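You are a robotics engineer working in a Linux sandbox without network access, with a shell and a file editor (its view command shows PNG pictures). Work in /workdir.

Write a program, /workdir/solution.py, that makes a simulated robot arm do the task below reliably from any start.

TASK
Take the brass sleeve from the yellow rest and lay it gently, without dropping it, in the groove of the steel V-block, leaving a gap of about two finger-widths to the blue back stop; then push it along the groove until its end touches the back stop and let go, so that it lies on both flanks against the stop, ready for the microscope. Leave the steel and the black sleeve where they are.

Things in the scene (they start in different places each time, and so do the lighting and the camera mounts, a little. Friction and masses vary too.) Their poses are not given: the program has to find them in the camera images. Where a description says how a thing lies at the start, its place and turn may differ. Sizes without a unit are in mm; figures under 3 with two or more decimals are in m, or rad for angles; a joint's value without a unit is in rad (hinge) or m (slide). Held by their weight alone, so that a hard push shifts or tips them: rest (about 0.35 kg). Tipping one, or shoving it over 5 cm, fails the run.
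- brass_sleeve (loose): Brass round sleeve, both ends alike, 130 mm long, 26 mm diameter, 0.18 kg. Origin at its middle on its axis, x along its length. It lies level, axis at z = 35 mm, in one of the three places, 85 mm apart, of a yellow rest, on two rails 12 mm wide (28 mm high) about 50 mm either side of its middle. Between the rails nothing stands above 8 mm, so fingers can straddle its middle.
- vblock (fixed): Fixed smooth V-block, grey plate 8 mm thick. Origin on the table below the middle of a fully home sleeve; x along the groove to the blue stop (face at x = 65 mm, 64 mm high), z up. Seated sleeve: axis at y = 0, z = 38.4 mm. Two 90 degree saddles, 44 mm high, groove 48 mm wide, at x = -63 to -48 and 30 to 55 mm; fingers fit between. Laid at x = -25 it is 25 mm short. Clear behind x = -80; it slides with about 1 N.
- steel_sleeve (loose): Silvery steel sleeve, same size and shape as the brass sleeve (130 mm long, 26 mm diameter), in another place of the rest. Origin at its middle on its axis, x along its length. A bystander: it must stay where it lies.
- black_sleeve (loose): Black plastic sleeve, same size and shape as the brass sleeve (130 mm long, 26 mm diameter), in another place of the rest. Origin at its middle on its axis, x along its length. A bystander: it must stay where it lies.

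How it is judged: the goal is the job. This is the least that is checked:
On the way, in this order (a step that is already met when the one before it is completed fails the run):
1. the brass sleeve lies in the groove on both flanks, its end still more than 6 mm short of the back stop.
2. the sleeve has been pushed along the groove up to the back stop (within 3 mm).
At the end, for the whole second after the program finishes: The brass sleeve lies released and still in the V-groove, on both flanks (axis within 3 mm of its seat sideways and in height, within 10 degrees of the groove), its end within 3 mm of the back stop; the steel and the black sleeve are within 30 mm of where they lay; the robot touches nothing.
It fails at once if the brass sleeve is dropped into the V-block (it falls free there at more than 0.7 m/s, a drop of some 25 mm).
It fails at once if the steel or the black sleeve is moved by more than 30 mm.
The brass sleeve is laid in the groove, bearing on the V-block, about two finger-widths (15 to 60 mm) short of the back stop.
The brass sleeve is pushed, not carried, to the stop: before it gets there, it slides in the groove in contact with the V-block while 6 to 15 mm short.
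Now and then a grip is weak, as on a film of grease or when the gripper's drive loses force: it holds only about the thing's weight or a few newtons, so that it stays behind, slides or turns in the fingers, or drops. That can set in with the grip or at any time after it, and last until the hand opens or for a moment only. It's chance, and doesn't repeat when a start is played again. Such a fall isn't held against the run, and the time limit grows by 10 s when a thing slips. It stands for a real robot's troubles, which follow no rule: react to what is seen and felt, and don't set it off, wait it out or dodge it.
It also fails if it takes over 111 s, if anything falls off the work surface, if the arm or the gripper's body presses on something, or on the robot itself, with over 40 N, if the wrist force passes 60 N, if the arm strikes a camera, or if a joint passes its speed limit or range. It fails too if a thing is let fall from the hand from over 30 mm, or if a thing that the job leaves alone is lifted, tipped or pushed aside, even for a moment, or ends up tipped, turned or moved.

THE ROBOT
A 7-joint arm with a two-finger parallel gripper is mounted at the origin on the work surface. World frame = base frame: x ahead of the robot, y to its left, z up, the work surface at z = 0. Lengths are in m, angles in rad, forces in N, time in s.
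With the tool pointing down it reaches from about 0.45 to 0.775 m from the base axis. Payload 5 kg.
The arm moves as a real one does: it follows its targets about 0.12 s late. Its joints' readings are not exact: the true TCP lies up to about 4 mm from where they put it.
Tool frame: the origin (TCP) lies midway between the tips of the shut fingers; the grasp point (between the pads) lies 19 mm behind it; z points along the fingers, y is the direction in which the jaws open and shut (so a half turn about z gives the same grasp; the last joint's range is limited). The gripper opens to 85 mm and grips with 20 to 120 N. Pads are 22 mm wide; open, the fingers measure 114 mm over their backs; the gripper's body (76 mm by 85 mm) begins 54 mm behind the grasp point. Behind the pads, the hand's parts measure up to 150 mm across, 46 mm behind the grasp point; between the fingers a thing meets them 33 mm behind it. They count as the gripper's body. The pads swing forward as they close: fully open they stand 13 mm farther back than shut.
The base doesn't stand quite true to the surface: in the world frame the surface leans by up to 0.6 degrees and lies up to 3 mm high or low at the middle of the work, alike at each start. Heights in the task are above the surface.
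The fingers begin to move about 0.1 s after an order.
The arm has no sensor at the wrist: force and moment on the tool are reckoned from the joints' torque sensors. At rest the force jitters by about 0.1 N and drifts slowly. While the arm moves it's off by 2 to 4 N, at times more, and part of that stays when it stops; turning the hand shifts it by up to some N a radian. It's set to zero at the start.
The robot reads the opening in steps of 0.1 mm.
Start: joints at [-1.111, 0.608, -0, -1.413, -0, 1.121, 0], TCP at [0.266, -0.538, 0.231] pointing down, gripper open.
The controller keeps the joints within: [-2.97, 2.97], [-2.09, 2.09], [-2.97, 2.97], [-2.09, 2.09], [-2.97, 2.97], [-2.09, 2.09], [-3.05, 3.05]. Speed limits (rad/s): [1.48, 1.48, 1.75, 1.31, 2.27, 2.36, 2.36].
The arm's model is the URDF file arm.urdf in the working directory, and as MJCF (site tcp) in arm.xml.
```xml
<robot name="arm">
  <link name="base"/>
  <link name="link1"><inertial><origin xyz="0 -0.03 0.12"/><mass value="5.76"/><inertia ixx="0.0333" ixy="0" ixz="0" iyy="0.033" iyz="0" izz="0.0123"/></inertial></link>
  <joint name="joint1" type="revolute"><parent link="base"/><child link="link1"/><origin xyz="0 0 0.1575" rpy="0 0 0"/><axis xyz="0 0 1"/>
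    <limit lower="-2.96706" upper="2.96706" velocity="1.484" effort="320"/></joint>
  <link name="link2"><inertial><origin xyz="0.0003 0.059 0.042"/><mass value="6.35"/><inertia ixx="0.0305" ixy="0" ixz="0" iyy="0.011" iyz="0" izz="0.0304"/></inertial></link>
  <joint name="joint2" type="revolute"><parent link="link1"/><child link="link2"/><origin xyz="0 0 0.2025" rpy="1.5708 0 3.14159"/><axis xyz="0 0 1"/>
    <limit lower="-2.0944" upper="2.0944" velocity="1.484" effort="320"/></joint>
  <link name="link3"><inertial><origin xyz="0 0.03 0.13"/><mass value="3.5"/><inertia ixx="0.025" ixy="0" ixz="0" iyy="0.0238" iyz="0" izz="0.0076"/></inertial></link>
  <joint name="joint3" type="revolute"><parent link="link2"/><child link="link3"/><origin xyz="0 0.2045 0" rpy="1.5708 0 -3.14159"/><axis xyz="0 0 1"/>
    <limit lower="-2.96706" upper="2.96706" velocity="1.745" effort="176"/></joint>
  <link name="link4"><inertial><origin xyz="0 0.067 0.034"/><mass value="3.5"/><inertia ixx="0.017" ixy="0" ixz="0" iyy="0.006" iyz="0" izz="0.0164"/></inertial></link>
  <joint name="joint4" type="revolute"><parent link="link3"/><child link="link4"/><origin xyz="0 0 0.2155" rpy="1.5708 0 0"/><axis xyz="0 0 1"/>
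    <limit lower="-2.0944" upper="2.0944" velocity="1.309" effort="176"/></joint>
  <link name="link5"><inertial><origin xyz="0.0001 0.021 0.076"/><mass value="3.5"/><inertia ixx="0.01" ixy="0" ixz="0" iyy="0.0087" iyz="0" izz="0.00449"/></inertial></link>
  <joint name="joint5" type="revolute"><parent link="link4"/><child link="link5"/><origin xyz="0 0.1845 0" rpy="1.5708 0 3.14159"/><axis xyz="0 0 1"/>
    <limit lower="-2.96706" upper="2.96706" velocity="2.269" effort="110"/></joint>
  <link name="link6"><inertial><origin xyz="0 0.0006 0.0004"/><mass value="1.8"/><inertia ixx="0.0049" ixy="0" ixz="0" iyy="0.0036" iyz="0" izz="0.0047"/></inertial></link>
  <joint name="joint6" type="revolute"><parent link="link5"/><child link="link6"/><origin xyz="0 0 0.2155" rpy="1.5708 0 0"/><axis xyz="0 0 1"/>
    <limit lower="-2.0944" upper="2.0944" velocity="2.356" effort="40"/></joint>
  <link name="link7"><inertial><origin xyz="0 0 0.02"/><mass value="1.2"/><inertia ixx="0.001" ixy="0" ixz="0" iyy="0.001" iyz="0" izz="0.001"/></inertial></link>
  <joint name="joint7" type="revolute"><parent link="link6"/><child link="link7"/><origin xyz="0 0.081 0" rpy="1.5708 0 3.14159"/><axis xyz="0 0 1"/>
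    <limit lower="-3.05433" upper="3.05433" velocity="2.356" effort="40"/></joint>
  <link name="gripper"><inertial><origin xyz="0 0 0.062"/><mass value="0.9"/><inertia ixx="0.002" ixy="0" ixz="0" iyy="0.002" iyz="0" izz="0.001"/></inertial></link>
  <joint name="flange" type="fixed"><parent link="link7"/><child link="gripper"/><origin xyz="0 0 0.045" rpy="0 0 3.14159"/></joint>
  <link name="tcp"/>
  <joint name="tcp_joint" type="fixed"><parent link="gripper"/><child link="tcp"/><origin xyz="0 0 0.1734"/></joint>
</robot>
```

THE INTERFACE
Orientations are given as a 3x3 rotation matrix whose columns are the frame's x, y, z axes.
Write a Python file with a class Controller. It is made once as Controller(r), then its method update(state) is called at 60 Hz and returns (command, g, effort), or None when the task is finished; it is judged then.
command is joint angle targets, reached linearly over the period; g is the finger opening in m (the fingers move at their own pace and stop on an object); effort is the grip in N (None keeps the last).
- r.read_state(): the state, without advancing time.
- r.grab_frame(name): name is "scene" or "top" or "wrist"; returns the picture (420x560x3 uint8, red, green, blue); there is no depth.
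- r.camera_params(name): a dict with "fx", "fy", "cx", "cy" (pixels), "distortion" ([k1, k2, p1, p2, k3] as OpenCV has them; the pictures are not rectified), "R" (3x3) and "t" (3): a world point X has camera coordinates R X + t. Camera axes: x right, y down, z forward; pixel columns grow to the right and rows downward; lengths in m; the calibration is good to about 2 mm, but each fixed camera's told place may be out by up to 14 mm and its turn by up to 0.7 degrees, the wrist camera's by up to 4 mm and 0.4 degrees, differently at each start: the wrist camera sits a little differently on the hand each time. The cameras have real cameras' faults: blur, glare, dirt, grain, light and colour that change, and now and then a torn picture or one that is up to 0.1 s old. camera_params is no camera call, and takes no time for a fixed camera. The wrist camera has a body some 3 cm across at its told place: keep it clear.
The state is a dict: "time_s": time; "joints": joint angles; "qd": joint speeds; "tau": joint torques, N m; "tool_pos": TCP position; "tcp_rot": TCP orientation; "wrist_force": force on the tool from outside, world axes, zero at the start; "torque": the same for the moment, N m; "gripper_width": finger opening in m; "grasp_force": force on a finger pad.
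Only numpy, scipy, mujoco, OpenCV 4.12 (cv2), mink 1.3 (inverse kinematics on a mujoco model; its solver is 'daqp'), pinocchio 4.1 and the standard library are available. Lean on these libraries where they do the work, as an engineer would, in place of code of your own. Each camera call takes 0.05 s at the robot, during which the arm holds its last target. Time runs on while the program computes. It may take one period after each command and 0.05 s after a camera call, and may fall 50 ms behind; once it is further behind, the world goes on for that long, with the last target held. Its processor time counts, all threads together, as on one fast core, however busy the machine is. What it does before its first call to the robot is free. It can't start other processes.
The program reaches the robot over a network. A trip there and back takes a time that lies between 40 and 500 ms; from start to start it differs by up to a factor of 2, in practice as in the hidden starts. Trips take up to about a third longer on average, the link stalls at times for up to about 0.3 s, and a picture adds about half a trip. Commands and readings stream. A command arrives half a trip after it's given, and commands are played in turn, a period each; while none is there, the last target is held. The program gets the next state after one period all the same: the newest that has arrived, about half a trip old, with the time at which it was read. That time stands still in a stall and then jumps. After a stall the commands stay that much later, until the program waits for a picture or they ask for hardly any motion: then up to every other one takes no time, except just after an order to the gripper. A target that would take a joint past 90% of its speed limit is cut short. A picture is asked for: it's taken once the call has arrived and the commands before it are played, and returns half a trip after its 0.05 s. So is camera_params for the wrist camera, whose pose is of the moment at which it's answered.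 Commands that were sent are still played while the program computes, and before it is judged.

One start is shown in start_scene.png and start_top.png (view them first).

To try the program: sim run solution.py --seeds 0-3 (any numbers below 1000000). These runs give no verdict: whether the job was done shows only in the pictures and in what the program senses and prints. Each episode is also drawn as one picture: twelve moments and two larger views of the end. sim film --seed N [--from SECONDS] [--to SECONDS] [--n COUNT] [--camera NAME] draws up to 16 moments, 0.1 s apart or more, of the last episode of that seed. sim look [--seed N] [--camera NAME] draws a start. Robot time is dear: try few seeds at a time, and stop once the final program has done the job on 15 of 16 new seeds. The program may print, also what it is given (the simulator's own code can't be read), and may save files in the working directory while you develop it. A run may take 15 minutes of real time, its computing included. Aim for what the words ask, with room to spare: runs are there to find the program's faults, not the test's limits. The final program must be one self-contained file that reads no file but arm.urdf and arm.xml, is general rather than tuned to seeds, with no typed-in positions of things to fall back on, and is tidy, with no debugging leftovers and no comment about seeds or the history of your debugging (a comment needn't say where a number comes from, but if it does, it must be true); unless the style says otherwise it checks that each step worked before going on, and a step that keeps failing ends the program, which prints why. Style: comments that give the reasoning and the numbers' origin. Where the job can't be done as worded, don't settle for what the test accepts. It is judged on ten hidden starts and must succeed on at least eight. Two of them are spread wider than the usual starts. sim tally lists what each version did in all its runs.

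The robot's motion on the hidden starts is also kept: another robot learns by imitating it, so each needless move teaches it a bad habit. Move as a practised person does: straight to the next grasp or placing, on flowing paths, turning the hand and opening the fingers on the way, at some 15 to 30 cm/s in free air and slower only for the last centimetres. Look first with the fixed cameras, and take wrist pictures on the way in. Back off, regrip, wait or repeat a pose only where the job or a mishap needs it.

```bash
cd /workdir; ls -la; cat arm.xml; sim --help; nproc
```

View /workdir/start_scene.png

View /workdir/start_top.png

```text
total 572
drwxr-xr-x  3 agent agent   4096 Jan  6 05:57 .
drwxr-xr-x 23 root  root    4096 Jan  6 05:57 ..
-rw-r--r--  1 agent agent   3293 Jan  1  1970 arm.urdf
-rw-r--r--  1 agent agent   2247 Jan  1  1970 arm.xml
drwxr-xr-x  2 agent agent   4096 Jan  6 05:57 pics
-rw-r--r--  1 agent agent 349219 Jan  1  1970 start_scene.png
-rw-r--r--  1 agent agent 209968 Jan  1  1970 start_top.png
<mujoco model="arm">
  <compiler angle="radian" eulerseq="XYZ"/>
  <worldbody>
    <body name="link1" pos="0 0 0.1575" euler="0 0 0">
      <joint name="joint1" axis="0 0 1" range="-2.96706 2.96706" armature="6.59"/>
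      <inertial pos="0 -0.03 0.12" mass="5.76" fullinertia="0.0333 0.033 0.0123 0 0 0"/>
      <body name="link2" pos="0 0 0.2025" euler="1.5708 0 3.14159">
        <joint name="joint2" axis="0 0 1" range="-2.0944 2.0944" armature="6.58"/>
        <inertial pos="0.0003 0.059 0.042" mass="6.35" fullinertia="0.0305 0.011 0.0304 0 0 0"/>
        <body name="link3" pos="0 0.2045 0" euler="1.5708 0 -3.14159">
          <joint name="joint3" axis="0 0 1" range="-2.96706 2.96706" armature="3.12"/>
          <inertial pos="0 0.03 0.13" mass="3.5" fullinertia="0.025 0.0238 0.0076 0 0 0"/>
          <body name="link4" pos="0 0 0.2155" euler="1.5708 0 0">
            <joint name="joint4" axis="0 0 1" range="-2.0944 2.0944" armature="3.12"/>
            <inertial pos="0 0.067 0.034" mass="3.5" fullinertia="0.017 0.006 0.0164 0 0 0"/>
            <body name="link5" pos="0 0.1845 0" euler="1.5708 0 3.14159">
              <joint name="joint5" axis="0 0 1" range="-2.96706 2.96706" armature="1.76"/>
              <inertial pos="0.0001 0.021 0.076" mass="3.5" fullinertia="0.01 0.0087 0.00449 0 0 0"/>
              <body name="link6" pos="0 0 0.2155" euler="1.5708 0 0">
                <joint name="joint6" axis="0 0 1" range="-2.0944 2.0944" armature="0.512"/>
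                <inertial pos="0 0.0006 0.0004" mass="1.8" fullinertia="0.0049 0.0036 0.0047 0 0 0"/>
                <body name="link7" pos="0 0.081 0" euler="1.5708 0 3.14159">
                  <joint name="joint7" axis="0 0 1" range="-3.05433 3.05433" armature="0.504"/>
                  <inertial pos="0 0 0.02" mass="1.2" fullinertia="0.001 0.001 0.001 0 0 0"/>
                  <body name="gripper" pos="0 0 0.045" euler="0 0 3.14159">
                    <inertial pos="0 0 0.062" mass="0.9" diaginertia="0.002 0.002 0.001"/>
                    <site name="tcp" pos="0 0 0.1734"/>
                  </body>
                </body>
              </body>
            </body>
          </body>
        </body>
      </body>
    </body>
  </worldbody>
</mujoco>usage: sim [-h] {run,look,film,tally} ...

positional arguments:
  {run,look,film,tally}

options:
  -h, --help            show this help message and exit
4
```

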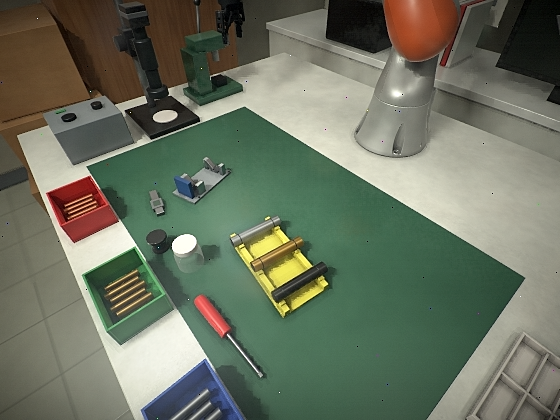

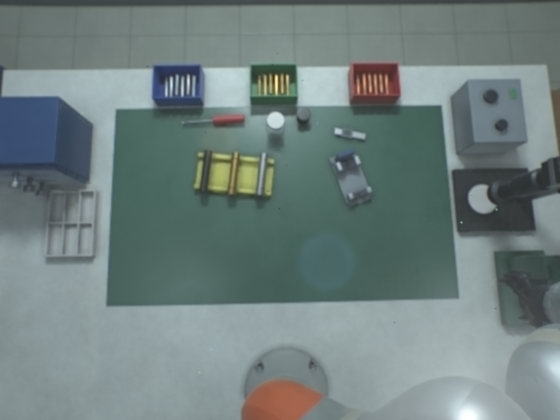

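```bash
cd /workdir; sim run --help; sim look --help; sim film --help; sim tally --help; ls pics; for s in 0 1 2; do sim look --seed $s; done; python -c "import matplotlib; print(matplotlib.__version__)"
```

```text
usage: sim run [-h] [--seeds SEEDS] [--film] program

positional arguments:
  program

options:
  -h, --help     show this help message and exit
  --seeds SEEDS
  --film
usage: sim look [-h] [--seed SEED] [--camera CAMERA]

options:
  -h, --help       show this help message and exit
  --seed SEED
  --camera CAMERA
usage: sim film [-h] [--seed SEED] [--from START] [--to STOP] [--n N]
                [--camera CAMERA]

options:
  -h, --help       show this help message and exit
  --seed SEED
  --from START
  --to STOP
  --n N
  --camera CAMERA
usage: sim tally [-h] [program]

positional arguments:
  program

options:
  -h, --help  show this help message and exit
picture: /workdir/pics/look_1.png
picture: /workdir/pics/look_2.png
picture: /workdir/pics/look_3.png
Traceback (most recent call last):
  File "<string>", line 1, in <module>
    import matplotlib; print(matplotlib.__version__)
    ^^^^^^^^^^^^^^^^^
ModuleNotFoundError: No module named 'matplotlib'
```

View /workdir/pics/look_1.png

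View /workdir/pics/look_2.png

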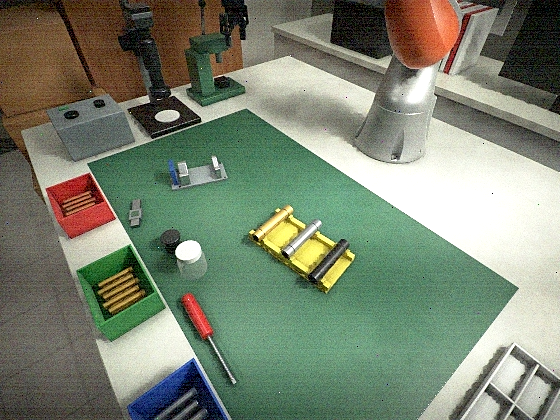

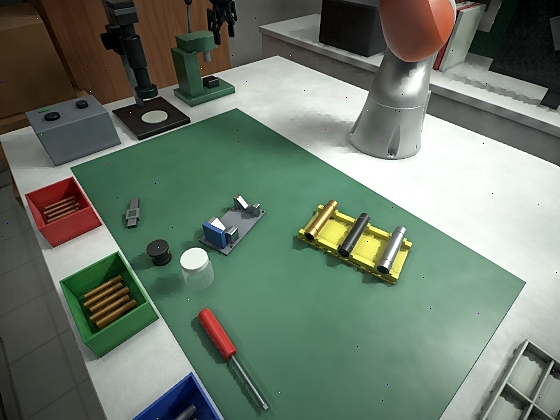

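```bash
cd /workdir; mkdir -p dev data; cat > dev/probe0.py <<'E'
import numpy as np, pickle, time, os, glob
class Controller:
    def __init__(s,r):
        s.r=r; d={}
        d['state']=r.read_state()
        for n in ['top','scene','wrist']:
            t=r.read_state()['time_s']
            d[n]=r.grab_frame(n); t1=r.read_state()['time_s']; d[n+'_p']=r.camera_params(n)
            print(n,t,t1,r.read_state()['time_s'])
        k=len(glob.glob('/workdir/data/p0_*'))
        pickle.dump(d,open('/workdir/data/p0_%d_%d.pkl'%(time.time()*1000,os.getpid()),'wb'))
        np.set_printoptions(precision=4,suppress=True)
        print({k:v for k,v in d.items() if k.endswith('_p') or k=='state'})
    def update(s,st): return None
E
time sim run dev/probe0.py --seeds 0-1; ls data
```

```text
seed 0: ran (4.4 s)
  peaks (forces smoothed over 0.04 s; joint_speed as a share of its limit): {'wrist_N': 0.04, 'joint_speed': 0.0}
  printed:
    top 0.0 0.5667 0.5667
    scene 0.5667 1.3667 1.3667
    wrist 1.3667 2.25 2.8
    {'state': {'time_s': 0.0, 'joints': array([-1.111 ,  0.6078,  0.    , -1.4132,  0.    ,  1.1206,  0.    ]), 'qd': array([-0.0015, -0.0004, -0.0009,  0.0005,  0.0004,  0.0025,  0.0002]), 'tau': array([ -0.2592, -58.1439,  -0.5762,  23.9397,  -0.6613,   0.0096,
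             0.0696]), 'tool_pos': array([ 0.2663, -0.5377,  0.2313]), 'tcp_rot': array([[ 0.4438, -0.8961,  0.    ],
           [-0.8961, -0.4438, -0.    ],
           [ 0.    , -0.    , -1.    ]]), 'wrist_force': array([0., 0., 0.]), 'torque': array([-0.0017, -0.0011, -0.0025]), 'grasp_force': 0.0, 'gripper_width': 0.085358}, 'top_p': {'fx': 384.8016666666667, 'fy': 384.8016666666667, 'cx': 279.5, 'cy': 209.5, 'distortion': array([-0.05,  0.06,  0.  ,  0.  ,  0.  ]), 'R': array([[-0.013 , -0.9999, -0.0005],
           [-0.9852,  0.0129, -0.171 ],
           [ 0.171 , -0.0018, -0.9853]]), 't': array([0.0187, 0.5421, 1.1052])}, 'scene_p': {'fx': 298.06, 'fy': 297.255, 'cx': 276.90125, 'cy': 203.38375, 'distortion': array([ 0.057, -0.05 ,  0.   ,  0.   ,  0.   ]), 'R': array([[-0.78  ,  0.6256,  0.0126],
           [ 0.4349,  0.5564, -0.708 ],
           [-0.4499, -0.5468, -0.7061]]), 't': array([ 0.3881, -0.2056,  1.0719])}, 'wrist_p': {'fx': 342.71125, 'fy': 342.3, 'cx': 279.58750000000003, 'cy': 209.15875, 'distortion': array([-0.054 ,  0.0618,  0.    ,  0.0007, -0.0205]), 'R': array([[-0.8962, -0.4437,  0.0002],
           [-0.4199,  0.8483,  0.3228],
           [-0.1433,  0.2892, -0.9465]]), 't': array([-0.0164,  0.5257,  0.5745])}}
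seed 1: ran (3.9 s)
  peaks (forces smoothed over 0.04 s; joint_speed as a share of its limit): {'wrist_N': 0.04, 'joint_speed': 0.0}
  printed:
    top 0.0 0.475 0.475
    scene 0.475 1.1917 1.1917
    wrist 1.1917 1.9417 2.3833
    {'state': {'time_s': 0.0, 'joints': array([-1.111 ,  0.6078,  0.    , -1.4132,  0.    ,  1.1206, -0.    ]), 'qd': array([-0.0013,  0.0001,  0.0016,  0.0016,  0.0006,  0.0014,  0.0006]), 'tau': array([ -0.249 , -58.0684,  -0.5399,  24.0296,  -0.594 ,   0.0386,
             0.0684]), 'tool_pos': array([ 0.2663, -0.5377,  0.2313]), 'tcp_rot': array([[ 0.4438, -0.8961, -0.    ],
           [-0.8961, -0.4438,  0.    ],
           [-0.    , -0.    , -1.    ]]), 'wrist_force': array([0., 0., 0.]), 'torque': array([ 0.0025, -0.0057,  0.0017]), 'grasp_force': 0.0, 'gripper_width': 0.085358}, 'top_p': {'fx': 384.8016666666667, 'fy': 384.8016666666667, 'cx': 279.5, 'cy': 209.5, 'distortion': array([-0.05,  0.06,  0.  ,  0.  ,  0.  ]), 'R': array([[-0.0196, -0.9997, -0.0112],
           [-0.9834,  0.0213, -0.1799],
           [ 0.1801,  0.0075, -0.9836]]), 't': array([0.0469, 0.5273, 1.1193])}, 'scene_p': {'fx': 298.06, 'fy': 297.255, 'cx': 276.90125, 'cy': 203.38375, 'distortion': array([ 0.057, -0.05 ,  0.   ,  0.   ,  0.   ]), 'R': array([[-0.7567,  0.6537,  0.0059],
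           [ 0.4547,  0.5328, -0.7137],
           [-0.4697, -0.5374, -0.7004]]), 't': array([ 0.3764, -0.2342,  1.042 ])}, 'wrist_p': {'fx': 342.71125, 'fy': 342.3, 'cx': 279.58750000000003, 'cy': 209.15875, 'distortion': array([-0.054 ,  0.0618,  0.    ,  0.0007, -0.0205]), 'R': array([[-0.8962, -0.4437,  0.0002],
           [-0.4199,  0.8483,  0.3228],
           [-0.1433,  0.2892, -0.9465]]), 't': array([-0.0164,  0.5257,  0.5746])}}
2 run
p0_1799215116096_1093.pkl
p0_1799215116333_1092.pkl

real	0m6.168s
user	0m0.038s
sys	0m0.009s
```

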